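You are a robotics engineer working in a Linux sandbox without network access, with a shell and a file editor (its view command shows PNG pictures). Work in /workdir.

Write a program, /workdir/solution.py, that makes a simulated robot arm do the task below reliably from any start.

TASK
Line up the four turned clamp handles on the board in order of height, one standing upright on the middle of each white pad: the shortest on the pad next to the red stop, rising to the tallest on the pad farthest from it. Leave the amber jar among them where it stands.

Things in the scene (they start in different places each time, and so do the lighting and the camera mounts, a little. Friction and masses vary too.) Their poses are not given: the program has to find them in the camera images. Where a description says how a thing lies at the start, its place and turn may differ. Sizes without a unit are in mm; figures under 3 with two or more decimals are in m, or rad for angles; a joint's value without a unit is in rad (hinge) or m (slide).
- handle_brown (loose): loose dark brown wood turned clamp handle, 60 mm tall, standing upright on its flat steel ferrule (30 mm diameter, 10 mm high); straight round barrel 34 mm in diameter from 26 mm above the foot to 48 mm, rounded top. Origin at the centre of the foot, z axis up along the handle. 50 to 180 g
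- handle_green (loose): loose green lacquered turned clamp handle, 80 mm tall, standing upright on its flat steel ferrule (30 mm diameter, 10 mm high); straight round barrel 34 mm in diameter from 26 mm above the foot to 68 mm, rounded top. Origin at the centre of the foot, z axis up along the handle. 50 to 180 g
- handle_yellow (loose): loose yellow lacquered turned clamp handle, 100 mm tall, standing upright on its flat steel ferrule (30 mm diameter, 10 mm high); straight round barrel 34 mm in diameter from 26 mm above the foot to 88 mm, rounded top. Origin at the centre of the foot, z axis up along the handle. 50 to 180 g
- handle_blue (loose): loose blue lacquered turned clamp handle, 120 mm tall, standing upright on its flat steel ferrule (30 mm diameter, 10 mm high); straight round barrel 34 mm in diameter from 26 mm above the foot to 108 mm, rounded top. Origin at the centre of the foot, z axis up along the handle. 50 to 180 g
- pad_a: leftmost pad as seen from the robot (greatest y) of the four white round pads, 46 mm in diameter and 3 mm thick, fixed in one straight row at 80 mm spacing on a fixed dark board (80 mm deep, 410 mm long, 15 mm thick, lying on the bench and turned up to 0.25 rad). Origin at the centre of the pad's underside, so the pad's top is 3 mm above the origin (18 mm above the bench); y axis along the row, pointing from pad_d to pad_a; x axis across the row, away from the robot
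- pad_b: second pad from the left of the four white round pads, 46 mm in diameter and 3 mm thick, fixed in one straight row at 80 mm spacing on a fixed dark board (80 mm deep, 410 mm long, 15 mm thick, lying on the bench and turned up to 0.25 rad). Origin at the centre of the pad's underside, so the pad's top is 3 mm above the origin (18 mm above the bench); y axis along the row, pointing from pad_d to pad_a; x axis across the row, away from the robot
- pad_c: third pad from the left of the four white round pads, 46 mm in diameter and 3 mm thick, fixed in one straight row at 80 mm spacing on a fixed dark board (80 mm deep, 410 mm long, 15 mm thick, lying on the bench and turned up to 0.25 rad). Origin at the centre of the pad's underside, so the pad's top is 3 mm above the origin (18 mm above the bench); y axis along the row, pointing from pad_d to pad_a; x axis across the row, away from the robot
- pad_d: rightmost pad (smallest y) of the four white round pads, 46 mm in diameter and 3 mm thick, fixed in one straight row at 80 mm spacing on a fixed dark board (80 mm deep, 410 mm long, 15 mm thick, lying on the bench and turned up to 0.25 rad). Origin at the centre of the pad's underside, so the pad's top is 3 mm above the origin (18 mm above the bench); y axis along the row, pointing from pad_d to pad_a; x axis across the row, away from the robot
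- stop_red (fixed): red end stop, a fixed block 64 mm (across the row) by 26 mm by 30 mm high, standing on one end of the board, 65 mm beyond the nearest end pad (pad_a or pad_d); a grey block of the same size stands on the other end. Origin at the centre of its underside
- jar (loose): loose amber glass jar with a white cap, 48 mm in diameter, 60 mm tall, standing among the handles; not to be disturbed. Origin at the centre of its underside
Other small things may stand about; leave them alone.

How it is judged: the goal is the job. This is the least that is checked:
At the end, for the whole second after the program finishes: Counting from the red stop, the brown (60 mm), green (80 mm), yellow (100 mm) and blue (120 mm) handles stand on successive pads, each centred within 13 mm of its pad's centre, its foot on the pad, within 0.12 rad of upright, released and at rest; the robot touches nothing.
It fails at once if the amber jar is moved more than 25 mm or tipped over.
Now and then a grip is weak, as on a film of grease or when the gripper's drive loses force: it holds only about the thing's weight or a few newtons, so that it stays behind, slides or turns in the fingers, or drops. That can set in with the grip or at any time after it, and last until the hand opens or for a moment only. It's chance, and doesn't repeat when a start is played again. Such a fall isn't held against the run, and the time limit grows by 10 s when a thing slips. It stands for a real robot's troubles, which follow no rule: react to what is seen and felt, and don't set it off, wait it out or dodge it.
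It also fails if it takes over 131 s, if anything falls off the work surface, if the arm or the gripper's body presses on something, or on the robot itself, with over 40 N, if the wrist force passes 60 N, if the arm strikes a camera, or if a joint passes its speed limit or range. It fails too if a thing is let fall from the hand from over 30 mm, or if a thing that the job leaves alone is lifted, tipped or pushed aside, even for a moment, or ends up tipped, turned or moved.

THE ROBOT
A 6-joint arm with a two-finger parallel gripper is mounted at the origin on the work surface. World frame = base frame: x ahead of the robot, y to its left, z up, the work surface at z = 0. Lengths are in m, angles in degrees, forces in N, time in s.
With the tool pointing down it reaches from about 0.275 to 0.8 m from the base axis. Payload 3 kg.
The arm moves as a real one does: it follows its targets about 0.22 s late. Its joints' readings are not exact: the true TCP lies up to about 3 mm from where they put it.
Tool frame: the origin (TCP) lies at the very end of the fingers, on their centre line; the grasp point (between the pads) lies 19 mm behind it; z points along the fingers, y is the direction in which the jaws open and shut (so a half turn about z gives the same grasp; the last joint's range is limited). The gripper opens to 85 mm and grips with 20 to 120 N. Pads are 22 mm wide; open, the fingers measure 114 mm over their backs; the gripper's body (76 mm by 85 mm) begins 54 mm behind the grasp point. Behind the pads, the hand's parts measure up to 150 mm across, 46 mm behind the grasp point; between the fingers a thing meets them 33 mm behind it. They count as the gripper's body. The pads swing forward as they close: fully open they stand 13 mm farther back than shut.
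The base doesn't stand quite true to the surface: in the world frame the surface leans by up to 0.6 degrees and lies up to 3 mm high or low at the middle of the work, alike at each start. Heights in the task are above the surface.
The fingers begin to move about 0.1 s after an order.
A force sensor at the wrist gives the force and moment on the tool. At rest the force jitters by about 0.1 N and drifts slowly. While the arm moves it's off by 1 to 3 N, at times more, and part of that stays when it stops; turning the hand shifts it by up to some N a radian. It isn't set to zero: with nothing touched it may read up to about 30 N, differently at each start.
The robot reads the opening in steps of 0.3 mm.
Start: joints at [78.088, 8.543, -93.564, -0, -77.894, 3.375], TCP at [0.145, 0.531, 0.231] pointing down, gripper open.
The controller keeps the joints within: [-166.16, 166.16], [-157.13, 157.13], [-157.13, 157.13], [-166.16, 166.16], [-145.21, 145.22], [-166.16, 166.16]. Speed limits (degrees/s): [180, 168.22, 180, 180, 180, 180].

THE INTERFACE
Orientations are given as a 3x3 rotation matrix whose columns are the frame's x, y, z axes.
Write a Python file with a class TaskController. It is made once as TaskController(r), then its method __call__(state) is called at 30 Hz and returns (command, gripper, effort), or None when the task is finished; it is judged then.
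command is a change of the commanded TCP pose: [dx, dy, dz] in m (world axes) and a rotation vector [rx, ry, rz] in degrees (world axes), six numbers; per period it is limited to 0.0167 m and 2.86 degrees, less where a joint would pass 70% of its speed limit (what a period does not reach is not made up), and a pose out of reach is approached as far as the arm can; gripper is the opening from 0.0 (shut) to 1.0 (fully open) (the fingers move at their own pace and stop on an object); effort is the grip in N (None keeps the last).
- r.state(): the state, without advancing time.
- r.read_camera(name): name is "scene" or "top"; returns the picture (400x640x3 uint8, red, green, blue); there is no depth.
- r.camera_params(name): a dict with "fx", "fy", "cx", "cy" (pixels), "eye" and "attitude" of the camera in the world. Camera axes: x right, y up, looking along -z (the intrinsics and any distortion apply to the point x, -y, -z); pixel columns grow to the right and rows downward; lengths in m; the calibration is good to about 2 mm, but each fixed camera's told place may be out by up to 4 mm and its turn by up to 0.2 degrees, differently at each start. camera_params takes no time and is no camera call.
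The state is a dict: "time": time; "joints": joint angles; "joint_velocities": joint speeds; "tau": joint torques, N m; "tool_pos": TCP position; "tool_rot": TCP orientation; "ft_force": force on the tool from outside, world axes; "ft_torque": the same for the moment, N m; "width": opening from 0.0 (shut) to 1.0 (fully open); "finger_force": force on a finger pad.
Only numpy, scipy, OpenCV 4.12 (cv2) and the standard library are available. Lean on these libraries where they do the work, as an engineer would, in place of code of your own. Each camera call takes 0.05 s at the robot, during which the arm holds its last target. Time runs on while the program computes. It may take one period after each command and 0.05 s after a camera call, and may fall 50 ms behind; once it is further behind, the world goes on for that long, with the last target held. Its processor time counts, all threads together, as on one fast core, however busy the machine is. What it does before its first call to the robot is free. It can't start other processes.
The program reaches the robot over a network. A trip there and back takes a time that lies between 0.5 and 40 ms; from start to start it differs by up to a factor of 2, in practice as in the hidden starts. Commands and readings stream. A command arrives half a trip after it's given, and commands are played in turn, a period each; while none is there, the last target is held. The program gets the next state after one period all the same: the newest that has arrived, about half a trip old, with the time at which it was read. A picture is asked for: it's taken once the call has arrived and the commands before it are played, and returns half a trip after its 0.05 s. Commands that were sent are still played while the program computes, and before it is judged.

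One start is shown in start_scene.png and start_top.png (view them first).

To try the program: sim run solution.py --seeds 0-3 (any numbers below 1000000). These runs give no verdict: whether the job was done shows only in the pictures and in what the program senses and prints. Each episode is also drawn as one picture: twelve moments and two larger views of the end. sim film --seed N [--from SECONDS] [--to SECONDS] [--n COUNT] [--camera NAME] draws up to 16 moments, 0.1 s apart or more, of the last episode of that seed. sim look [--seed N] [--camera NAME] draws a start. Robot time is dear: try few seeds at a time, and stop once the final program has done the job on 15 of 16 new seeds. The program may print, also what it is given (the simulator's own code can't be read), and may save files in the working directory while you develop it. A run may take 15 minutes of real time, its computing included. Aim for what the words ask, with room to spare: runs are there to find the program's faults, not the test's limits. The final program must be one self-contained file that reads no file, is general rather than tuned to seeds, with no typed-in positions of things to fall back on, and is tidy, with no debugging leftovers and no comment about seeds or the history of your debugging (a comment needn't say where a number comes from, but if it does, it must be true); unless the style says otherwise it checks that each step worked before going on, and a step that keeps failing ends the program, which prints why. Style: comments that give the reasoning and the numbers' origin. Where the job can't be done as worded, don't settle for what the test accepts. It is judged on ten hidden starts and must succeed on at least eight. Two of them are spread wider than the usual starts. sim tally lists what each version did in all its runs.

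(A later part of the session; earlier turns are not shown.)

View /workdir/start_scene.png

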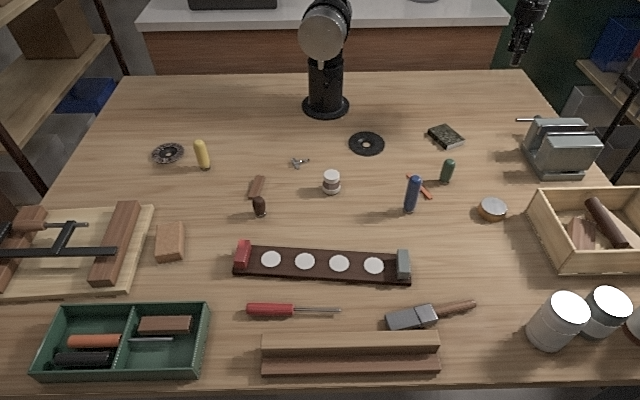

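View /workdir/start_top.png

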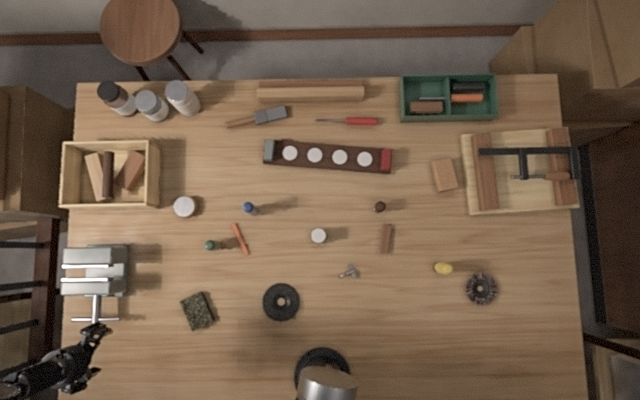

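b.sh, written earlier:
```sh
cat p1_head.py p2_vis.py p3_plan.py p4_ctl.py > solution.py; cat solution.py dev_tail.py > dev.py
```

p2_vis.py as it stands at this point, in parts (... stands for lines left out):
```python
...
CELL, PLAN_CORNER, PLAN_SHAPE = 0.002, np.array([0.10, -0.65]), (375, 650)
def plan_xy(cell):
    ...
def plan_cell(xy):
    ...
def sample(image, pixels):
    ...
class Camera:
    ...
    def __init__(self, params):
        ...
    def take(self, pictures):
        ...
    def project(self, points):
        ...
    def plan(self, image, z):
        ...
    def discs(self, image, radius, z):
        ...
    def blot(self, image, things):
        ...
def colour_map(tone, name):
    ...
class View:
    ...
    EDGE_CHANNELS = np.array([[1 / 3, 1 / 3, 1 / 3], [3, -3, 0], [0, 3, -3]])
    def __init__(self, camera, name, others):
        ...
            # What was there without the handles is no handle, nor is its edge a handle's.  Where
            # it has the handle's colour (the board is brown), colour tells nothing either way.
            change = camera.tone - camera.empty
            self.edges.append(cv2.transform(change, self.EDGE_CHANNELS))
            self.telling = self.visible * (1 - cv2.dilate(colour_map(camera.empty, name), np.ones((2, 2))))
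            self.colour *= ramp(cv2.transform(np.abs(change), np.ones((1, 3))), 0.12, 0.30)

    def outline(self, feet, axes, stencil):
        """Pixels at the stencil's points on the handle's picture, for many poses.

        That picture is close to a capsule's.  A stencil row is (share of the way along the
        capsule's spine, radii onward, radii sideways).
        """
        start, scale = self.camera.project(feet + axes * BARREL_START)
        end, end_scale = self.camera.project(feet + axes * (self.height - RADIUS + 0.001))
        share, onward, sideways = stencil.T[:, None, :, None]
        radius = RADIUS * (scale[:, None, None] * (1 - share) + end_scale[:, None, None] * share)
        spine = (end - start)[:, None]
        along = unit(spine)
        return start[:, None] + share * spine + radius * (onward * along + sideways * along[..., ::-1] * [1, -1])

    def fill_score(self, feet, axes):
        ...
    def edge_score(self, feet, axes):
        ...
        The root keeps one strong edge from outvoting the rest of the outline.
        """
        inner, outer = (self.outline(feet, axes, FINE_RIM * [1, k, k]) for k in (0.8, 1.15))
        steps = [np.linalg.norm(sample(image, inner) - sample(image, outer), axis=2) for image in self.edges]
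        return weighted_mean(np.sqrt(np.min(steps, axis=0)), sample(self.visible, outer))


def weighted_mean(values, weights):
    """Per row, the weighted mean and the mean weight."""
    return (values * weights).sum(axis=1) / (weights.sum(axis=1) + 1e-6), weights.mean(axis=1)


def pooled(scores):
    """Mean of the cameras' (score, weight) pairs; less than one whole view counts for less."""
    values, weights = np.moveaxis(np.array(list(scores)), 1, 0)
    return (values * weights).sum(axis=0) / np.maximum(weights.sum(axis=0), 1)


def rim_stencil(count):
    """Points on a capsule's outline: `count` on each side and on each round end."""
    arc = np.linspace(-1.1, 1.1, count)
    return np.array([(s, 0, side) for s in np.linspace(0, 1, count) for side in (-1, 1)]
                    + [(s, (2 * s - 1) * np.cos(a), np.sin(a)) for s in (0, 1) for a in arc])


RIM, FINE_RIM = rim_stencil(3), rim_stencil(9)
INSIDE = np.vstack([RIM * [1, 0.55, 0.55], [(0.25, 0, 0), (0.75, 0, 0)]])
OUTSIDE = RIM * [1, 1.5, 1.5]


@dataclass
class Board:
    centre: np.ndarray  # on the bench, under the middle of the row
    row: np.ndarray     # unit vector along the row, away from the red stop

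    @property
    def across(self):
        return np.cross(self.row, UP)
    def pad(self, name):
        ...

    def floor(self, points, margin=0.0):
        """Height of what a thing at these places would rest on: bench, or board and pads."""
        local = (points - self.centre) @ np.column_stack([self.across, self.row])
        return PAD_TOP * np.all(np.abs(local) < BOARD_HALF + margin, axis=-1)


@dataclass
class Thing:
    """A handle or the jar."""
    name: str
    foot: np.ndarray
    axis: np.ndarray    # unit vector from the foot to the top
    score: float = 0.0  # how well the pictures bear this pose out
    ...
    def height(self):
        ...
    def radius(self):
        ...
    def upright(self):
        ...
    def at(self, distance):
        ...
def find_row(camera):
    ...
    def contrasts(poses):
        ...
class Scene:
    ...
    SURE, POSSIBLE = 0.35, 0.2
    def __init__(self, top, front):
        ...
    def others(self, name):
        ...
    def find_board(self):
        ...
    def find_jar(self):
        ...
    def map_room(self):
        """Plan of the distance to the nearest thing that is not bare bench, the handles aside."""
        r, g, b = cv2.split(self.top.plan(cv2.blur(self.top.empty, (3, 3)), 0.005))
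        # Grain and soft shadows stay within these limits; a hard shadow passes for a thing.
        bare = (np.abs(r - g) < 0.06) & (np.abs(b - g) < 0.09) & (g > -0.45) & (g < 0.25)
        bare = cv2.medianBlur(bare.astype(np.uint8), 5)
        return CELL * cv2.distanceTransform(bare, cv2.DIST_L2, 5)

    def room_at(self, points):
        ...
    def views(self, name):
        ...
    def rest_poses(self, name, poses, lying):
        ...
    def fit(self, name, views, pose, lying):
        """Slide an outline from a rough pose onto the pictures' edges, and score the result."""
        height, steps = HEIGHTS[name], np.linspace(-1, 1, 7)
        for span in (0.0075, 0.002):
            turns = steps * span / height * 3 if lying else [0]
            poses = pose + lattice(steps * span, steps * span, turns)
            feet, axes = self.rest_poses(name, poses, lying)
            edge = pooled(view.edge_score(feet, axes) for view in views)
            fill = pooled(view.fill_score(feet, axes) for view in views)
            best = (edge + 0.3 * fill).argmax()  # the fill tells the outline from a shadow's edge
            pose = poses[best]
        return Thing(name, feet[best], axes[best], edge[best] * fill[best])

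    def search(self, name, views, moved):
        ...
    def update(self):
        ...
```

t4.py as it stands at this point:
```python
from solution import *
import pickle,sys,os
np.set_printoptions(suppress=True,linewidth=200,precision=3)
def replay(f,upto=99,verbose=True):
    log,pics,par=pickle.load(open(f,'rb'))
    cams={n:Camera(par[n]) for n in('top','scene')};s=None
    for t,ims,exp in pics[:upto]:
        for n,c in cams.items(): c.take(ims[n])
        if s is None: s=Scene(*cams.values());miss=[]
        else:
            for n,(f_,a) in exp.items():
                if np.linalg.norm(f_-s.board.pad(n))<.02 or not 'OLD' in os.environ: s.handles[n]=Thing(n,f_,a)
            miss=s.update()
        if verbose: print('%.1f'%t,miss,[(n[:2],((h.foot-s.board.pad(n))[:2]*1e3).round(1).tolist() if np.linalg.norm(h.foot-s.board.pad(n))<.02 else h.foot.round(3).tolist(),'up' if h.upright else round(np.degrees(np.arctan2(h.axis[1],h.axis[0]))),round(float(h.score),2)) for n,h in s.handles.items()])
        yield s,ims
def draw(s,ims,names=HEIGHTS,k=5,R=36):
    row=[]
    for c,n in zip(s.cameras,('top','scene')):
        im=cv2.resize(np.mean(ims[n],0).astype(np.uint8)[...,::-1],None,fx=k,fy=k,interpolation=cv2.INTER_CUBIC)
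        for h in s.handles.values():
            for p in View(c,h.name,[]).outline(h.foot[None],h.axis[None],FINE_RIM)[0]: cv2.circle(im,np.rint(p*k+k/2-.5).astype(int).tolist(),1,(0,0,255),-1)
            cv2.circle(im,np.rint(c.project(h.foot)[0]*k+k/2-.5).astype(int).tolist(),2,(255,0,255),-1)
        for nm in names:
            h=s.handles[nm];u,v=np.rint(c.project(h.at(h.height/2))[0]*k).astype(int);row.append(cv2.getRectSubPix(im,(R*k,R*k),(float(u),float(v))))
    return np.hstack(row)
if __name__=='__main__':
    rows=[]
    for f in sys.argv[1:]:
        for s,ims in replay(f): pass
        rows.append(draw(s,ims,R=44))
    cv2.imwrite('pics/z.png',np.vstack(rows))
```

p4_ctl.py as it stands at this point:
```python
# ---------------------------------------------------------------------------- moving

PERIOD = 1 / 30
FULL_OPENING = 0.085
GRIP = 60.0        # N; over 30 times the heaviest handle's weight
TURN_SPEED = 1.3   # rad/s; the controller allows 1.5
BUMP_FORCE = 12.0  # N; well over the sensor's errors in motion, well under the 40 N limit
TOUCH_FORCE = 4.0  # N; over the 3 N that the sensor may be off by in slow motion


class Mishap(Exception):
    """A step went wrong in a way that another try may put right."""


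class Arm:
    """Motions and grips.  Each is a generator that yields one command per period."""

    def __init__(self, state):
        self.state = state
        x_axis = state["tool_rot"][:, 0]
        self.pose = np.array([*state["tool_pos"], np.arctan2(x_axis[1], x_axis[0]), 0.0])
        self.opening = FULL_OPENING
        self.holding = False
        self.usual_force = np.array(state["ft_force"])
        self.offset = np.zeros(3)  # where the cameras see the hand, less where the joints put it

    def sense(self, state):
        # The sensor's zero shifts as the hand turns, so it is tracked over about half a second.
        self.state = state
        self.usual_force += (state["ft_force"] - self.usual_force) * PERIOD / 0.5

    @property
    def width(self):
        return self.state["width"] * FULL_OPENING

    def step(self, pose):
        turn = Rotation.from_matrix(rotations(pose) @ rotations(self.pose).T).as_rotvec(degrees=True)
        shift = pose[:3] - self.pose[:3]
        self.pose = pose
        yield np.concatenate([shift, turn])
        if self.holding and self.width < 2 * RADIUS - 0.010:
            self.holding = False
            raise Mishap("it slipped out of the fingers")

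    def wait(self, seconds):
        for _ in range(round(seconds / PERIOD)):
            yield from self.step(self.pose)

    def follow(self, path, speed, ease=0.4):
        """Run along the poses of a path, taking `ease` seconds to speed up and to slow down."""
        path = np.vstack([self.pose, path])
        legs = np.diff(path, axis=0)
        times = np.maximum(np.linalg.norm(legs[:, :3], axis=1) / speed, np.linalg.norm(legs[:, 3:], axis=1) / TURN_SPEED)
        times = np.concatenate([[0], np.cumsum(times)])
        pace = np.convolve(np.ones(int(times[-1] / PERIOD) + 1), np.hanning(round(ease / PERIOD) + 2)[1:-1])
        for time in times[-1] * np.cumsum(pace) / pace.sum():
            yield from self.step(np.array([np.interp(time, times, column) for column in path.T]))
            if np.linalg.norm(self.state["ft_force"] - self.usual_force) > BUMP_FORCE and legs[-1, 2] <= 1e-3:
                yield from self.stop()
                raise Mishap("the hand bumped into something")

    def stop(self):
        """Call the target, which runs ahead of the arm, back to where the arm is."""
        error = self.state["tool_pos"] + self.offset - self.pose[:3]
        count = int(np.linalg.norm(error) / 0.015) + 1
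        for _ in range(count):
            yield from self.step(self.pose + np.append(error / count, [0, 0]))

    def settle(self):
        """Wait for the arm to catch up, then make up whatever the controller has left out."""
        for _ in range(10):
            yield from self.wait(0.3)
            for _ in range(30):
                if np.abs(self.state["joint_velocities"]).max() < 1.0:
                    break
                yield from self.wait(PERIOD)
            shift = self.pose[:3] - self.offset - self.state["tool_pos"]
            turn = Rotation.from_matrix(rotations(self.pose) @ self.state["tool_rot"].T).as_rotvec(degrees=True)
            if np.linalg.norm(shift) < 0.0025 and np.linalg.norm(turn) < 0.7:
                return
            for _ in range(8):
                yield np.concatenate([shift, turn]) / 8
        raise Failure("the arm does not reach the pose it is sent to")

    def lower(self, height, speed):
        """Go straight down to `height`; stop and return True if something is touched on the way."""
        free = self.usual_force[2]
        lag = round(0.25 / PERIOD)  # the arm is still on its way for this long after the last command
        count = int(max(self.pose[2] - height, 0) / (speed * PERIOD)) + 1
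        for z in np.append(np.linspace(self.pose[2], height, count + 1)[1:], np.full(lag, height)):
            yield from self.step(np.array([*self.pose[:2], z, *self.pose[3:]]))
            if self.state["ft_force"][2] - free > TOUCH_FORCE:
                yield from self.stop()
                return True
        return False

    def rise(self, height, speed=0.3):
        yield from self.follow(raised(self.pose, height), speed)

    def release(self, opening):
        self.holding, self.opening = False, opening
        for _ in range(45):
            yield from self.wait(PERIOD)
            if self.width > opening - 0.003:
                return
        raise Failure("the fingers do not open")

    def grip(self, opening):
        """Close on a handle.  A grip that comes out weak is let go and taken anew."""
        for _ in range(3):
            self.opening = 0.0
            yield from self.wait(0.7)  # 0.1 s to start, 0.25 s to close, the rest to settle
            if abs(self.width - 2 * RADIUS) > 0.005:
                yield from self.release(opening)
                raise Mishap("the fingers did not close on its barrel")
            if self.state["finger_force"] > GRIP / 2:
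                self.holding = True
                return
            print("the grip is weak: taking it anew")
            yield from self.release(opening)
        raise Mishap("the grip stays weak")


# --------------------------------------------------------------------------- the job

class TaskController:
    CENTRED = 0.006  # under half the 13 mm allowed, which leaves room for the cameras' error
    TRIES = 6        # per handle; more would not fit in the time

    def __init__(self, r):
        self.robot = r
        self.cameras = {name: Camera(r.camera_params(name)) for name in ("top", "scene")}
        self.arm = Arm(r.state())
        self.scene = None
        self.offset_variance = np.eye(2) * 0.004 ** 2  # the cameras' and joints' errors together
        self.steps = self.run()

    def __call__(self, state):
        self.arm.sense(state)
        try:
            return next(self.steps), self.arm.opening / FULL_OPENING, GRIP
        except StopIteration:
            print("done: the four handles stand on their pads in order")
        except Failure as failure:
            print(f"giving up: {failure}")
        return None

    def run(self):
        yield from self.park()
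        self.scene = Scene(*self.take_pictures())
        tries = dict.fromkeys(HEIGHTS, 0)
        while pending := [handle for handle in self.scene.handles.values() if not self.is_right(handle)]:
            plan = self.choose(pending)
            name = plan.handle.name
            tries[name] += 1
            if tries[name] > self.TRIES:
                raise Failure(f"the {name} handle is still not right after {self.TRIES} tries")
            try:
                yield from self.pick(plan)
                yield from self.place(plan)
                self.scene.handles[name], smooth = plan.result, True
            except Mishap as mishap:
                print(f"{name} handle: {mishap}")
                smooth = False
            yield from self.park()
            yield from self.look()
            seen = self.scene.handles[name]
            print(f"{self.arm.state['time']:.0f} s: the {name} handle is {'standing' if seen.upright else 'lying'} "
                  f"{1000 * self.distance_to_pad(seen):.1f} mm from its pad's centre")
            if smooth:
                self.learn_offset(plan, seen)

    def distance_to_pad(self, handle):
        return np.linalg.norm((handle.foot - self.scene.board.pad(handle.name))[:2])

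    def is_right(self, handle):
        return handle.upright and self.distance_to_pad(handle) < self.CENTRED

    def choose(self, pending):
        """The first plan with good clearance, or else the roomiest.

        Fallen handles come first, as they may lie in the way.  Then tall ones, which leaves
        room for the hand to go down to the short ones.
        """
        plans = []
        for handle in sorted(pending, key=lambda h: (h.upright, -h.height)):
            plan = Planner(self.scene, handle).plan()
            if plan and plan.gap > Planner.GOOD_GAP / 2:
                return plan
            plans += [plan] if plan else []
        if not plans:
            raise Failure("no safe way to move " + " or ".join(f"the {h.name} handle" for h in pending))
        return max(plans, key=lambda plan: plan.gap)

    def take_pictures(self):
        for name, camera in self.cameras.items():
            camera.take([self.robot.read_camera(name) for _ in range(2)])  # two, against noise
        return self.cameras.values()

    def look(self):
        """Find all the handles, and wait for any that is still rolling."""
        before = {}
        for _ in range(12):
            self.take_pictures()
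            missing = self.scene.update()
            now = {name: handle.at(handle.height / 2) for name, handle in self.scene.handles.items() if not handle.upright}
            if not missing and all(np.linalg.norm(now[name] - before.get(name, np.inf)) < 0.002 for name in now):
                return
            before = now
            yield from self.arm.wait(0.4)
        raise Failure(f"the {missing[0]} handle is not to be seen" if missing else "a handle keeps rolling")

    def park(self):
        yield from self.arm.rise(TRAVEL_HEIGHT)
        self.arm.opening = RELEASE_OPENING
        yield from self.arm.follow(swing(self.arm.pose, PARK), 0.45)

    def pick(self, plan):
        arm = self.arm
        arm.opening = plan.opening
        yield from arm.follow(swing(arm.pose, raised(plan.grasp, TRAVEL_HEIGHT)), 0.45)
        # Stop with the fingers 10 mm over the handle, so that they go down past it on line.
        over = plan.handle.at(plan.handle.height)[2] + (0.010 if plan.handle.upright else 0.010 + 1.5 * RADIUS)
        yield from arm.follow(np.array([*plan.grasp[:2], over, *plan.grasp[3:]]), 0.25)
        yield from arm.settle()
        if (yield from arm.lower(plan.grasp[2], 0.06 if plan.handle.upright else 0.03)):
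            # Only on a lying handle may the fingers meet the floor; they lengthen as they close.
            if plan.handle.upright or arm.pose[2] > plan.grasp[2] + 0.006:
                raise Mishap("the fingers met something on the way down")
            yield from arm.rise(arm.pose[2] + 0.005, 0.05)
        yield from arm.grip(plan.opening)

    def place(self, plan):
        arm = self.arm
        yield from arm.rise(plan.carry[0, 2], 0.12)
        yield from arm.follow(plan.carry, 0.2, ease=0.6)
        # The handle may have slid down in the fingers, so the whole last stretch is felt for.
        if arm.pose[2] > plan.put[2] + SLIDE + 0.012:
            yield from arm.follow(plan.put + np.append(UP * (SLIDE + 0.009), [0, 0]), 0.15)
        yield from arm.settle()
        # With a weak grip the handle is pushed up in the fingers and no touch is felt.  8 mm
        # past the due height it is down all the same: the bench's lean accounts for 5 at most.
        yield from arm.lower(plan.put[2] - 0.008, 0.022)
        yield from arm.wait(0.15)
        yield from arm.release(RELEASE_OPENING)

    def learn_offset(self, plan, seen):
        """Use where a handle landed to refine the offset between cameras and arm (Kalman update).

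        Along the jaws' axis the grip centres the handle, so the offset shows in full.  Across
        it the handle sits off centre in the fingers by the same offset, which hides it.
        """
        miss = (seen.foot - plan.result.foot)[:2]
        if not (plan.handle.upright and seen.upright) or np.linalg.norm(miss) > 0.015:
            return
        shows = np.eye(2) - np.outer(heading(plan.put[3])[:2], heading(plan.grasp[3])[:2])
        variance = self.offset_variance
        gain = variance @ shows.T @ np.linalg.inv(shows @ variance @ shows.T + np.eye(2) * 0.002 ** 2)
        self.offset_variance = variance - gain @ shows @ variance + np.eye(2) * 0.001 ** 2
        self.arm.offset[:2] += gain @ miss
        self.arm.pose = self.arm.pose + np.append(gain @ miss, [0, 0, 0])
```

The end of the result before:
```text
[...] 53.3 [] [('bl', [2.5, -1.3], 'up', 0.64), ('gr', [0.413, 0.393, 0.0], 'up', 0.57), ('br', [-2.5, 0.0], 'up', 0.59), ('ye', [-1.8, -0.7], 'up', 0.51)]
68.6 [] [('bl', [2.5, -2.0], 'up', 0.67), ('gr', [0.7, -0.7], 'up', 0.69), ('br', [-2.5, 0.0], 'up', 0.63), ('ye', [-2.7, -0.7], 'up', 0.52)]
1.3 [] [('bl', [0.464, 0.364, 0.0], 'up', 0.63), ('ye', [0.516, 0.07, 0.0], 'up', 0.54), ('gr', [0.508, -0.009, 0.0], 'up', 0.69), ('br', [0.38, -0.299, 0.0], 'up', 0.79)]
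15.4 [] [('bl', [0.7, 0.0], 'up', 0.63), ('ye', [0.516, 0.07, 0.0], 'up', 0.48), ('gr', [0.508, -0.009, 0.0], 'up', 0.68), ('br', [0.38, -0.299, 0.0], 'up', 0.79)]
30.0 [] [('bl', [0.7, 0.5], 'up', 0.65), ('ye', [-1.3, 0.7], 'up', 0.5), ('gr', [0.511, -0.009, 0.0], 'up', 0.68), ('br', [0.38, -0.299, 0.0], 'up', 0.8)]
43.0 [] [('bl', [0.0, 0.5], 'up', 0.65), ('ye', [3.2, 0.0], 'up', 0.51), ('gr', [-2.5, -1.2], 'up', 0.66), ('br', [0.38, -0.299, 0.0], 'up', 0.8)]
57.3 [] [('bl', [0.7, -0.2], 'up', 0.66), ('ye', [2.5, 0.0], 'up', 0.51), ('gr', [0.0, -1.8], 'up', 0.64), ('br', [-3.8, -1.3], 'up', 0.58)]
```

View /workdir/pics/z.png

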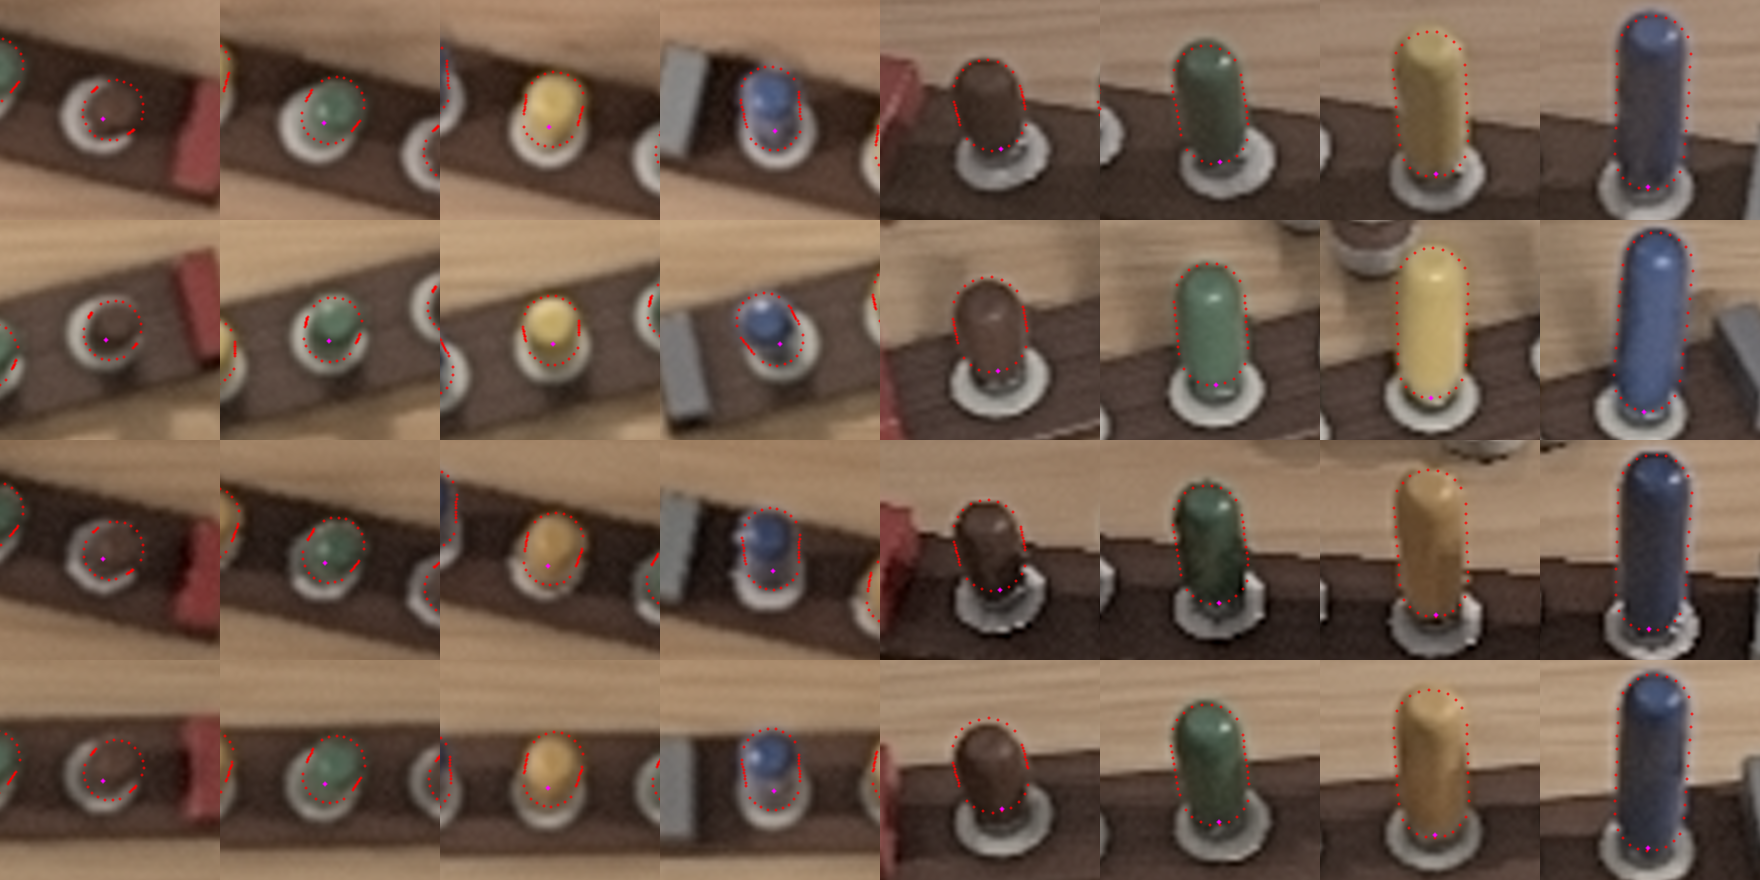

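```bash
cd /workdir; python3 - <<'E'
s=open('p2_vis.py').read()
a=s.index('    def outline');b=s.index('def weighted_mean')
s=s[:a]+'''    def section(self, feet, axes, distance, radius, depth, normals):
        """Where the picture of a round part of the handle reaches farthest along each normal.

        The part lies `distance` up the axis.  It is a flat ring, or with a `depth` a spheroid;
        either way its picture is an ellipse.  Normals and results are complex pixel numbers,
        the normals given with the real axis toward the handle's top.
        """
        centre = feet + axes * distance
        (pixel, scale), (ahead, _) = self.camera.project(centre), self.camera.project(centre + 0.001 * axes)
        upward = np.exp(1j * np.angle((ahead - pixel) @ [1, 1j]))[:, None]
        end_on = np.sum(unit(centre - self.camera.eye) * axes, axis=1)[:, None] ** 2
        long_squared = radius ** 2 * end_on + depth ** 2 * (1 - end_on)
        reach = ((long_squared * normals.real + 1j * radius ** 2 * normals.imag)
                 / np.sqrt(long_squared * normals.real ** 2 + radius ** 2 * normals.imag ** 2 + 1e-12))
        return (pixel @ [1, 1j])[:, None] + upward * reach * scale[:, None], upward * normals

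    def outline(self, feet, axes, count, ferrule):
        """Points and outward normals of the handle's outline in many poses, as complex pixels.

        There are `count` on the dome, on each side and on the lower end.  Without the ferrule,
        which mirrors its surroundings, the outline is that of the coloured wood.
        """
        arc = np.exp(1j * np.linspace(-1.2, 1.2, count))
        flanks, shoulder = np.array([1j, -1j]), self.height - DOME
        dome, dome_normals = self.section(feet, axes, shoulder, RADIUS, DOME, arc)
        high, side_normals = self.section(feet, axes, shoulder, RADIUS, 0, flanks)
        low, _ = self.section(feet, axes, BARREL_START, RADIUS, 0, flanks)
        sides = np.hstack(np.linspace(low, high, count))
        end, end_normals = self.section(feet, axes, BARREL_START, RADIUS, DOME, -arc)
        if ferrule:  # seen from above it may be hidden under the barrel
            rim, _ = self.section(feet, axes, 0, FERRULE_RADIUS, 0, -arc)
            end = np.where(((rim - end) / end_normals).real > 0, rim, end)
        return np.hstack([dome, sides, end]), np.hstack([dome_normals, np.tile(side_normals, count), end_normals])

    def fill_score(self, feet, axes):
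        """Colour inside the outline less colour just outside it (1 at best), and its weight."""
        points, normals = self.outline(feet, axes, 3, ferrule=False)
        (inside, weight), (outside, _) = (
            weighted_mean(sample(self.colour, pixels), sample(self.telling, pixels))
            for pixels in (as_pairs(points - 2.7 * normals), as_pairs(points + 2.7 * normals)))  # half a radius
        return inside - outside, weight

    def edge_score(self, feet, axes):
        """Contrast across the outline, from a pixel inside to a pixel outside, and its weight.

        The root keeps one strong edge from outvoting the rest of the outline.
        """
        points, normals = self.outline(feet, axes, 9, ferrule=True)
        inner, outer = as_pairs(points - 1.1 * normals), as_pairs(points + 0.9 * normals)
        steps = [np.linalg.norm(sample(image, inner) - sample(image, outer), axis=2) for image in self.edges]
        return weighted_mean(np.sqrt(np.min(steps, axis=0)), sample(self.visible, outer))


def as_pairs(numbers):
    return np.stack([numbers.real, numbers.imag], axis=-1)


'''+s[b:]
a=s.index('def rim_stencil');b=s.index('@dataclass\nclass Board')
s=s[:a]+s[b:]
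open('p2_vis.py','w').write(s)
t=open('t4.py').read().replace("View(c,h.name,[]).outline(h.foot[None],h.axis[None],FINE_RIM)[0]","as_pairs(View(c,h.name,[]).outline(h.foot[None],h.axis[None],9,True)[0])[0]")
open('t4.py','w').write(t)
E
sh b.sh; OLD=1 python3 t4.py data/r22010.pkl data/r72520.pkl data/r69395.pkl data/r02067.pkl
```

View /workdir/pics/z.png

```text
1.3 [] [('bl', [0.353, -0.277, 0.0], 'up', 0.68), ('ye', [0.417, -0.172, 0.0], 'up', 0.55), ('gr', [0.317, 0.33, 0.0], 'up', 0.49), ('br', [0.398, 0.191, 0.0], 'up', 0.87)]
15.2 [] [('bl', [-0.7, 2.5], 'up', 0.64), ('ye', [0.417, -0.172, 0.0], 'up', 0.52), ('gr', [0.317, 0.33, 0.0], 'up', 0.51), ('br', [0.398, 0.191, 0.0], 'up', 0.87)]
28.0 [] [('bl', [-0.7, 2.5], 'up', 0.67), ('ye', [0.0, -0.7], 'up', 0.46), ('gr', [0.317, 0.33, 0.0], 'up', 0.51), ('br', [0.398, 0.191, 0.0], 'up', 0.87)]
42.4 [] [('bl', [-0.7, 2.5], 'up', 0.66), ('ye', [0.0, -0.5], 'up', 0.46), ('gr', [0.317, 0.33, 0.0], 'up', 0.5), ('br', [-4.3, -1.8], 'up', 0.59)]
56.3 [] [('bl', [-0.7, 2.5], 'up', 0.66), ('ye', [0.0, -0.5], 'up', 0.46), ('gr', [0.0, -3.8], 'up', 0.57), ('br', [-3.7, -1.8], 'up', 0.57)]
1.3 [] [('bl', [0.497, -0.185, 0.0], 'up', 0.73), ('ye', [0.482, -0.357, 0.0], 'up', 0.52), ('gr', [0.394, 0.16, 0.0], 'up', 0.66), ('br', [0.331, 0.36, 0.0], 'up', 0.65)]
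15.1 [] [('bl', [-0.5, 1.2], 'up', 0.67), ('ye', [0.482, -0.357, 0.0], 'up', 0.47), ('gr', [0.394, 0.16, 0.0], 'up', 0.67), ('br', [0.331, 0.36, 0.0], 'up', 0.73)]
28.8 [] [('bl', [0.0, 1.2], 'up', 0.68), ('ye', [0.7, -1.3], 'up', 0.63), ('gr', [0.394, 0.16, 0.0], 'up', 0.67), ('br', [0.331, 0.36, 0.0], 'up', 0.71)]
42.6 [] [('bl', [0.0, 1.2], 'up', 0.67), ('ye', [0.7, -1.3], 'up', 0.63), ('gr', [-3.2, 0.0], 'up', 0.68), ('br', [0.331, 0.36, 0.0], 'up', 0.72)]
58.5 [] [('bl', [0.0, 1.2], 'up', 0.66), ('ye', [0.7, -1.3], 'up', 0.63), ('gr', [-3.2, 0.0], 'up', 0.69), ('br', [-2.5, -0.7], 'up', 0.56)]
1.3 [] [('bl', [0.46, 0.103, 0.0], 'up', 0.79), ('ye', [0.35, -0.266, 0.0], 'up', 0.46), ('gr', [0.413, 0.393, 0.0], 'up', 0.57), ('br', [0.47, -0.153, 0.0], 'up', 0.72)]
14.5 [] [('bl', [1.8, 1.3], 'up', 0.6), ('ye', [0.35, -0.268, 0.0], 'up', 0.36), ('gr', [0.413, 0.393, 0.0], 'up', 0.57), ('br', [0.47, -0.153, 0.0], 'up', 0.73)]
28.0 [] [('bl', [3.7, -1.3], 'up', 0.61), ('ye', [3.7, 0.7], 'up', 0.42), ('gr', [0.413, 0.393, 0.0], 'up', 0.57), ('br', [0.47, -0.153, 0.0], 'up', 0.75)]
39.5 [] [('bl', [2.5, 0.5], 'up', 0.62), ('ye', [-3.2, -0.7], 'up', 0.47), ('gr', [0.413, 0.393, 0.0], 'up', 0.57), ('br', [0.47, -0.153, 0.0], 'up', 0.72)]
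52.5 [] [('bl', [1.8, 0.0], 'up', 0.62), ('ye', [-3.2, -0.7], 'up', 0.48), ('gr', [0.413, 0.393, 0.0], 'up', 0.56), ('br', [-2.5, 0.0], 'up', 0.5)]
53.3 [] [('bl', [2.5, -0.2], 'up', 0.6), ('ye', [-2.5, -0.7], 'up', 0.46), ('gr', [0.413, 0.393, 0.0], 'up', 0.54), ('br', [-2.5, 0.0], 'up', 0.49)]
68.6 [] [('bl', [3.7, -1.3], 'up', 0.62), ('ye', [-3.2, -0.7], 'up', 0.46), ('gr', [0.0, 0.0], 'up', 0.61), ('br', [-2.5, 0.0], 'up', 0.49)]
1.3 [] [('bl', [0.463, 0.365, 0.0], 'up', 0.62), ('ye', [0.516, 0.071, 0.0], 'up', 0.52), ('gr', [0.509, -0.009, 0.0], 'up', 0.68), ('br', [0.38, -0.298, 0.0], 'up', 0.77)]
15.4 [] [('bl', [1.3, 0.7], 'up', 0.59), ('ye', [0.516, 0.071, 0.0], 'up', 0.46), ('gr', [0.51, -0.009, 0.0], 'up', 0.67), ('br', [0.38, -0.298, 0.0], 'up', 0.77)]
30.0 [] [('bl', [1.3, 0.5], 'up', 0.61), ('ye', [-0.7, 0.7], 'up', 0.49), ('gr', [0.51, -0.009, 0.0], 'up', 0.68), ('br', [0.38, -0.299, 0.0], 'up', 0.77)]
43.0 [] [('bl', [0.7, 0.5], 'up', 0.62), ('ye', [-0.7, 0.7], 'up', 0.49), ('gr', [-1.3, -0.7], 'up', 0.66), ('br', [0.38, -0.298, 0.0], 'up', 0.78)]
57.3 [] [('bl', [0.7, 0.5], 'up', 0.62), ('ye', [-0.7, 0.7], 'up', 0.49), ('gr', [-1.3, -1.2], 'up', 0.65), ('br', [-0.7, 0.7], 'up', 0.47)]
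```

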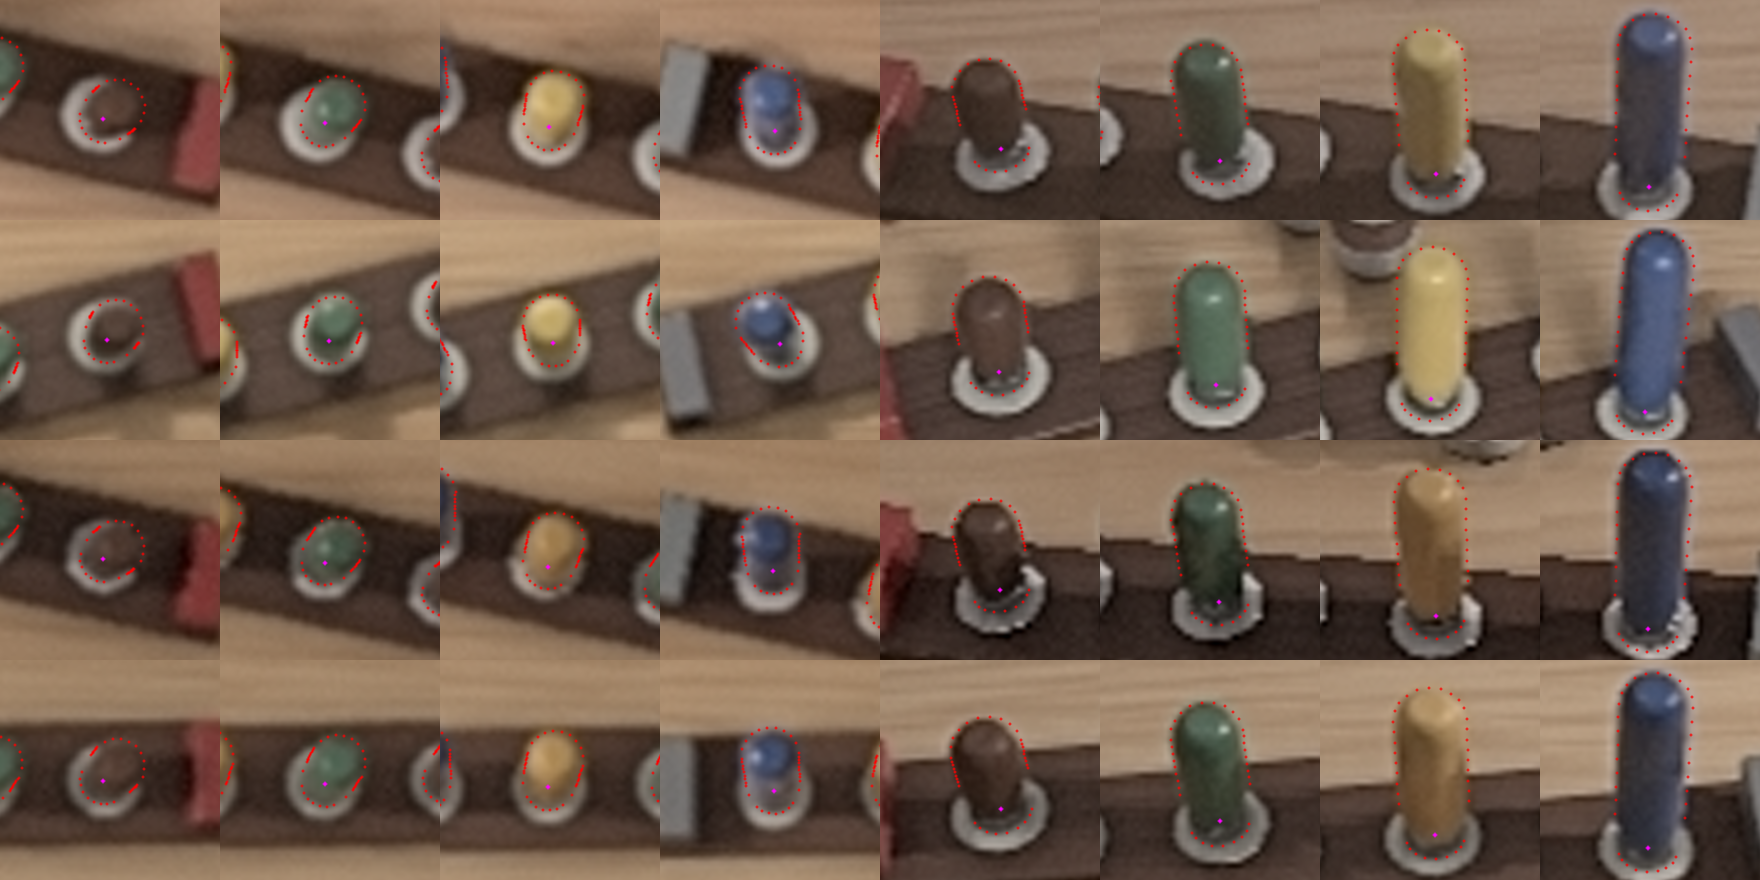

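```bash
cd /workdir; python3 - <<'E'
s=open('p4_ctl.py').read()
a=s.index('    def lower(self');b=s.index('    def rise')
s=s[:a]+'''    def lower(self, height, speed, creep=0.0):
        """Go straight down to `height`; stop and return True if something is touched on the way.

        The last `creep` of the way goes at 10 mm/s: the arm is stiff, and it meets a hard
        thing with about 1.5 N for each mm/s.
        """
        free, lag = self.usual_force[2], 0.25  # the arm is still on its way that long after the last command
        while lag > 0:
            left = self.pose[2] - height
            lag -= PERIOD * (left < 1e-6)
            drop = np.clip(left, 0, (speed if left > creep else 0.010) * PERIOD)
            yield from self.step(self.pose - [0, 0, drop, 0, 0])
            if self.state["ft_force"][2] - free > TOUCH_FORCE:
                yield from self.stop()
                return True
        return False

    def set_down(self, height):
        """Lower the held handle, due to touch down with the TCP at `height`, and let it go."""
        # It may have slid down in the fingers, so the whole last stretch is felt for.  With a weak
        # grip it is pushed up again and no touch is felt; 7 mm past the due height it is down
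        # all the same, as the bench's lean and the arm's errors came to less than that.
        if self.pose[2] > height + SLIDE + 0.012:
            yield from self.follow(np.array([*self.pose[:2], height + SLIDE + 0.009, *self.pose[3:]]), 0.15)
        yield from self.settle()
        yield from self.lower(height - 0.007, 0.024, creep=0.010)
        yield from self.wait(0.15)
        yield from self.release(RELEASE_OPENING)

'''+s[b:]
s=s.replace("""            if self.state["finger_force"] > GRIP / 2:
""","""            if not self.weak:
""")
s=s.replace("""    def step(self, pose):""","""    @property
    def weak(self):
        return self.state["finger_force"] < 0.75 * GRIP  # a sound grip reads within 5 % of its order

    def step(self, pose):""")
a=s.index('    def place(');b=s.index('    def learn_offset')
s=s[:a]+'''    def place(self, plan):
        arm = self.arm
        yield from arm.rise(plan.carry[0, 2], 0.12)
        yield from arm.follow(plan.carry, 0.2, ease=0.6)
        yield from arm.set_down(plan.put[2])

'''+s[b:]
open('p4_ctl.py','w').write(s)
s=open('p2_vis.py').read()
s=s.replace("""            best = (edge + 0.3 * fill).argmax()  # the fill tells the outline from a shadow's edge
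            pose = poses[best]
        return Thing(name, feet[best], axes[best], edge[best] * fill[best])
""","""            merit = edge + 0.3 * fill  # the fill tells the outline from a shadow's edge
            # The peak is flat and noisy; the mean of the near-best poses is steadier than the best.
            pose = np.average(poses, axis=0, weights=ramp(merit, merit.max() - 0.03, merit.max()))
        feet, axes = self.rest_poses(name, pose[None], lying)
        return Thing(name, feet[0], axes[0], (edge * fill)[merit.argmax()])
""")
s=s.replace("for span in (0.0075, 0.002):","for span in (0.0075, 0.003):")
s=s.replace("""        bare = cv2.medianBlur(bare.astype(np.uint8), 5)
""","""        # A block of wood may have the bench's colour, but it shows by its edges.
        bare &= cv2.morphologyEx(g, cv2.MORPH_GRADIENT, np.ones((5, 5))) < 0.2
        bare = cv2.medianBlur(bare.astype(np.uint8), 5)
""")
open('p2_vis.py','w').write(s)
E
cat > topple_tail.py <<'E'

_Dev = TaskController
class TaskController(_Dev):
    toppled=False
    def choose(s,p):
        return super().choose(p)
    def run(s):
        yield from s.park()
        s.scene=sc=Scene(*s.take_pictures())
        rng=np.random.default_rng(int(abs(s.cameras['top'].eye[2])*1e7))
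        names=list(rng.permutation(list(HEIGHTS))[:2]);arm=s.arm
        for name in names:
            h=sc.handles[name];P=Planner(sc,h);opts=[]
            for yaw in rng.permutation(np.radians(np.arange(-130,131,10))):
              for sg in rng.permutation([1,-1]):
                d=heading(yaw)*sg;line=h.foot+np.outer(np.linspace(.03,h.height+.03,8),d)
                g=np.r_[h.at(h.height-.041),yaw,0];t=np.r_[h.foot+UP*.012+(h.height-.041)*(UP*np.cos(.66)+d*np.sin(.66)),yaw,sg*.66]
                if sc.room_at(line).min()>.025 and P.load_gap(line+UP*.02)>.03 and P.hand_gap(np.array([g,t]),.06).min()>.02 and reachable(np.linspace(g,t,5)).all(): opts.append((g,t,d))
            if not opts: continue
            g,t,d=opts[0];arm.opening=.06
            try:
                yield from arm.follow(swing(arm.pose,raised(g,.18)),.45);yield from arm.follow(g,.15);yield from arm.wait(.3)
                yield from arm.grip(.06);yield from arm.rise(g[2]+.02);yield from arm.follow(t+[0,0,.004,0,0],.15);yield from arm.follow(t,.1);yield from arm.wait(.3)
                yield from arm.release(.06);yield from arm.wait(.3)
            except Mishap as m: print('topple',m)
            yield from arm.rise(.18)
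            print('toppled',name,'toward',np.degrees(np.arctan2(d[1],d[0])).round())
            sc.handles[name]=Thing(name,h.foot+UP*.017,d)
        yield from s.park();yield from s.look()
        global Scene
        Scene=lambda *a:sc
        yield from super().run()
E
sed -i 's/^        global Scene$//; s/^        Scene=lambda \*a:sc$/        globals()["Scene"]=lambda *a:sc/' topple_tail.py
echo 'cat dev.py topple_tail.py > top.py' >> b.sh; sh b.sh; OLD=1 python3 t4.py data/r69395.pkl; rm -f data/e*.tmp; time sim run top.py --seeds 4-7
```

```text
1.3 [] [('bl', [0.46, 0.103, 0.0], 'up', 0.79), ('ye', [0.351, -0.266, 0.0], 'up', 0.46), ('gr', [0.412, 0.393, 0.0], 'up', 0.57), ('br', [0.469, -0.153, 0.0], 'up', 0.72)]
14.5 [] [('bl', [2.8, -0.2], 'up', 0.6), ('ye', [0.351, -0.267, 0.0], 'up', 0.36), ('gr', [0.412, 0.393, 0.0], 'up', 0.57), ('br', [0.469, -0.153, 0.0], 'up', 0.73)]
28.0 [] [('bl', [3.2, -0.5], 'up', 0.61), ('ye', [3.9, 0.7], 'up', 0.42), ('gr', [0.412, 0.393, 0.0], 'up', 0.57), ('br', [0.469, -0.153, 0.0], 'up', 0.74)]
39.5 [] [('bl', [2.9, -0.3], 'up', 0.61), ('ye', [-3.1, -0.8], 'up', 0.47), ('gr', [0.412, 0.393, 0.0], 'up', 0.57), ('br', [0.469, -0.153, 0.0], 'up', 0.72)]
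52.5 [] [('bl', [2.8, -0.4], 'up', 0.59), ('ye', [-2.9, -0.9], 'up', 0.48), ('gr', [0.412, 0.393, 0.0], 'up', 0.56), ('br', [-2.5, -0.1], 'up', 0.5)]
53.3 [] [('bl', [2.4, 0.1], 'up', 0.59), ('ye', [-2.6, -0.9], 'up', 0.46), ('gr', [0.412, 0.393, 0.0], 'up', 0.54), ('br', [-2.5, 0.1], 'up', 0.49)]
68.6 [] [('bl', [3.1, -0.5], 'up', 0.6), ('ye', [-3.0, -0.9], 'up', 0.46), ('gr', [-0.1, -0.1], 'up', 0.61), ('br', [-2.6, 0.2], 'up', 0.49)]
seed 4: stopped at 105.64 s: the program stopped with an error, or used up its computing time (105.64 s, 4.33 s of it while the program computed)
  peaks (forces smoothed over 0.04 s; joint_speed as a share of its limit): {'wrist_N': 20.5, 'joint_speed': 0.68}
  printed:
    Exception ignored in: <_io.BufferedWriter name='data/r79135.pkl'>
    Traceback (most recent call last):
      File "/workdir/top.py", line 978, in __call__
        pickle.dump((s.log,s.pics,par),open(f,'wb'))
    OSError: [Errno 27] File too large
    Traceback (most recent call last):
      File "/workdir/top.py", line 978, in __call__
        pickle.dump((s.log,s.pics,par),open(f,'wb'))
        ~~~~~~~~~~~^^^^^^^^^^^^^^^^^^^^^^^^^^^^^^^^^
    OSError: [Errno 27] File too large
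    the grip is weak: taking it anew
    toppled brown toward 120.0
    toppled blue toward 80.0
      t30.4 {'yellow': 0.41, 'green': 0.54, np.str_('blue'): 0.72, np.str_('brown'): 0.34} plan blue [0.512 0.152 0.017] [0.1  0.99 0.  ] gap 31 0.066 [84. 45.] [ 84. -45.] lift 55 to [0.624 0.056 0.018] off [0. 0.]
    46 s: the blue handle is lying 7.3 mm from its pad's centre
      t45.6 {'yellow': 0.39, 'green': 0.54, np.str_('blue'): 0.54, np.str_('brown'): 0.4} plan blue [0.622 0.063 0.035] [-0.15 -0.99  0.  ] gap 14 0.066 [ 82. -45.] [82. 45.] lift 37 to [0.624 0.056 0.018] off [0. 0.]
    61 s: the blue handle is standing 3.2 mm from its pad's centre
      t60.8 {'yellow': 0.39, 'green': 0.55, np.str_('blue'): 0.6, np.str_('brown'): 0.4} plan brown [0.404 0.347 0.017] [-0.32  0.95  0.  ] gap 19 0.066 [108.  45.] [ 98. -45.] lift 105 to [ 0.574 -0.179  0.018] off [0. 0.]
    77 s: the brown handle is standing 6.2 mm from its pad's centre
      t77.2 {'yellow': 0.41, 'green': 0.56, np.str_('blue'): 0.61, np.str_('brown'): 0.35} plan yellow [ 0.4   -0.382  0.   ] [0. 0. 1.] gap 17 0.066 [76.  0.] [76.  0.] lift 55 to [ 0.607 -0.022  0.018] off [0. 0.]
    92 s: the yellow handle is standing 4.6 mm from its pad's centre
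      t92.2 {'yellow': 0.47, 'green': 0.54, np.str_('blue'): 0.6, np.str_('brown'): 0.36} plan green [ 0.503 -0.101  0.   ] [0. 0. 1.] gap 28 0.066 [79.  0.] [79.  0.] lift 55 to [ 0.591 -0.1    0.018] off [-2.8  0.7]
    105 s: the green handle is standing 0.1 mm from its pad's centre
    giving up: no safe way to move the brown handle
    data/r79135.pkl
seed 5: ran (71.64 s, 1.21 s of it while the program computed)
  peaks (forces smoothed over 0.04 s; joint_speed as a share of its limit): {'wrist_N': 20.8, 'joint_speed': 0.68}
  printed:
    the grip is weak: taking it anew
    toppled brown toward 100.0
      t14.0 {'blue': 0.69, 'yellow': 0.51, 'green': 0.7, np.str_('brown'): 0.72} plan brown [0.451 0.082 0.017] [-0.12  0.99  0.  ] gap 31 0.066 [97. 30.] [ 97. -60.] lift 55 to [0.62  0.265 0.018] off [0. 0.]
    27 s: the brown handle is standing 3.1 mm from its pad's centre
      t26.9 {'blue': 0.68, 'yellow': 0.53, 'green': 0.7, np.str_('brown'): 0.78} plan blue [0.401 0.386 0.   ] [0. 0. 1.] gap 31 0.066 [84.  0.] [84.  0.] lift 55 to [0.595 0.026 0.018] off [0. 0.]
    41 s: the blue handle is standing 1.8 mm from its pad's centre
      t40.7 {'blue': 0.73, 'yellow': 0.52, 'green': 0.7, np.str_('brown'): 0.78} plan yellow [ 0.438 -0.155  0.   ] [0. 0. 1.] gap 24 0.066 [80.  0.] [80.  0.] lift 55 to [0.603 0.106 0.018] off [-1.2  0.1]
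    54 s: the yellow handle is standing 1.7 mm from its pad's centre
      t53.8 {'blue': 0.71, 'yellow': 0.63, 'green': 0.68, np.str_('brown'): 0.75} plan green [ 0.392 -0.236  0.   ] [0. 0. 1.] gap 23 0.066 [99.  0.] [99.  0.] lift 105 to [0.612 0.185 0.018] off [-0.7 -0.1]
    the grip is weak: taking it anew
    70 s: the green handle is standing 1.3 mm from its pad's centre
    done: the four handles stand on their pads in order
    data/r61351.pkl
seed 6: ran (94.87 s, 1.9 s of it while the program computed)
  peaks (forces smoothed over 0.04 s; joint_speed as a share of its limit): {'wrist_N': 21.38, 'joint_speed': 0.68}
  printed:
    toppled brown toward 120.0
    toppled blue toward -100.0
      t24.0 {'yellow': 0.48, 'green': 0.63, np.str_('blue'): 0.69, np.str_('brown'): 0.41} plan blue [0.525 0.026 0.017] [-0.15 -0.99  0.  ] gap 16 0.066 [ 81. -30.] [81. 60.] lift 55 to [ 0.642 -0.208  0.018] off [0. 0.]
    38 s: the blue handle is standing 1.8 mm from its pad's centre
      t38.4 {'yellow': 0.49, 'green': 0.63, np.str_('blue'): 0.64, np.str_('brown'): 0.43} plan brown [0.348 0.398 0.017] [-0.53  0.85  0.  ] gap 22 0.066 [122.  45.] [122. -45.] lift 55 to [0.656 0.031 0.018] off [0. 0.]
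    53 s: the brown handle is standing 7.1 mm from its pad's centre
      t53.1 {'yellow': 0.49, 'green': 0.64, np.str_('blue'): 0.63, np.str_('brown'): 0.34} plan yellow [ 0.519 -0.398  0.   ] [0. 0. 1.] gap 26 0.066 [83.  0.] [83.  0.] lift 55 to [ 0.646 -0.128  0.018] off [0. 0.]
    68 s: the yellow handle is standing 1.7 mm from its pad's centre
      t68.3 {'yellow': 0.48, 'green': 0.64, np.str_('blue'): 0.64, np.str_('brown'): 0.34} plan green [ 0.43 -0.15  0.  ] [0. 0. 1.] gap 27 0.066 [81.  0.] [81.  0.] lift 55 to [ 0.651 -0.049  0.018] off [-0.8  0.1]
    81 s: the green handle is standing 1.1 mm from its pad's centre
      t81.5 {'yellow': 0.49, 'green': 0.59, np.str_('blue'): 0.62, np.str_('brown'): 0.35} plan brown [0.66  0.025 0.018] [0. 0. 1.] gap 21 0.066 [82.  0.] [82.  0.] lift 37 to [0.656 0.031 0.018] off [-0.3 -0. ]
    93 s: the brown handle is standing 0.7 mm from its pad's centre
    done: the four handles stand on their pads in order
    data/r41892.pkl
seed 7: ran (73.84 s, 1.62 s of it while the program computed)
  peaks (forces smoothed over 0.04 s; joint_speed as a share of its limit): {'wrist_N': 25.42, 'joint_speed': 0.65}
  printed:
    toppled yellow toward 150.0
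      t15.8 {'blue': 0.72, 'green': 0.61, 'brown': 0.95, np.str_('yellow'): 0.21} plan yellow [0.417 0.215 0.017] [-0.89  0.45  0.  ] gap 28 0.066 [-27. -45.] [-27.  45.] lift 55 to [0.607 0.045 0.018] off [0. 0.]
    30 s: the yellow handle is standing 3.6 mm from its pad's centre
      t30.1 {'blue': 0.71, 'green': 0.62, 'brown': 0.95, np.str_('yellow'): 0.46} plan blue [ 0.365 -0.269  0.   ] [0. 0. 1.] gap 24 0.066 [84.  0.] [84.  0.] lift 105 to [0.618 0.125 0.018] off [0. 0.]
    45 s: the blue handle is standing 1.8 mm from its pad's centre
      t45.2 {'blue': 0.66, 'green': 0.62, 'brown': 0.96, np.str_('yellow'): 0.44} plan green [ 0.463 -0.077  0.   ] [0. 0. 1.] gap 23 0.066 [71.  0.] [71.  0.] lift 55 to [ 0.596 -0.034  0.018] off [-0.5  0.1]
    57 s: the green handle is standing 1.0 mm from its pad's centre
      t57.4 {'blue': 0.66, 'green': 0.59, 'brown': 0.97, np.str_('yellow'): 0.45} plan brown [0.482 0.12  0.   ] [0. 0. 1.] gap 22 0.066 [114.   0.] [104.   0.] lift 105 to [ 0.585 -0.113  0.018] off [-0.6  0.2]
    72 s: the brown handle is standing 3.3 mm from its pad's centre
    done: the four handles stand on their pads in order
    data/r44904.pkl
seed 4 drawn, picture: /workdir/pics/film_21_4.png
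seed 5 drawn, picture: /workdir/pics/film_21_5.png
seed 6 drawn, picture: /workdir/pics/film_21_6.png
seed 7 drawn, picture: /workdir/pics/film_21_7.png
4 run

real	3m6.140s
user	0m0.034s
sys	0m0.004s
```

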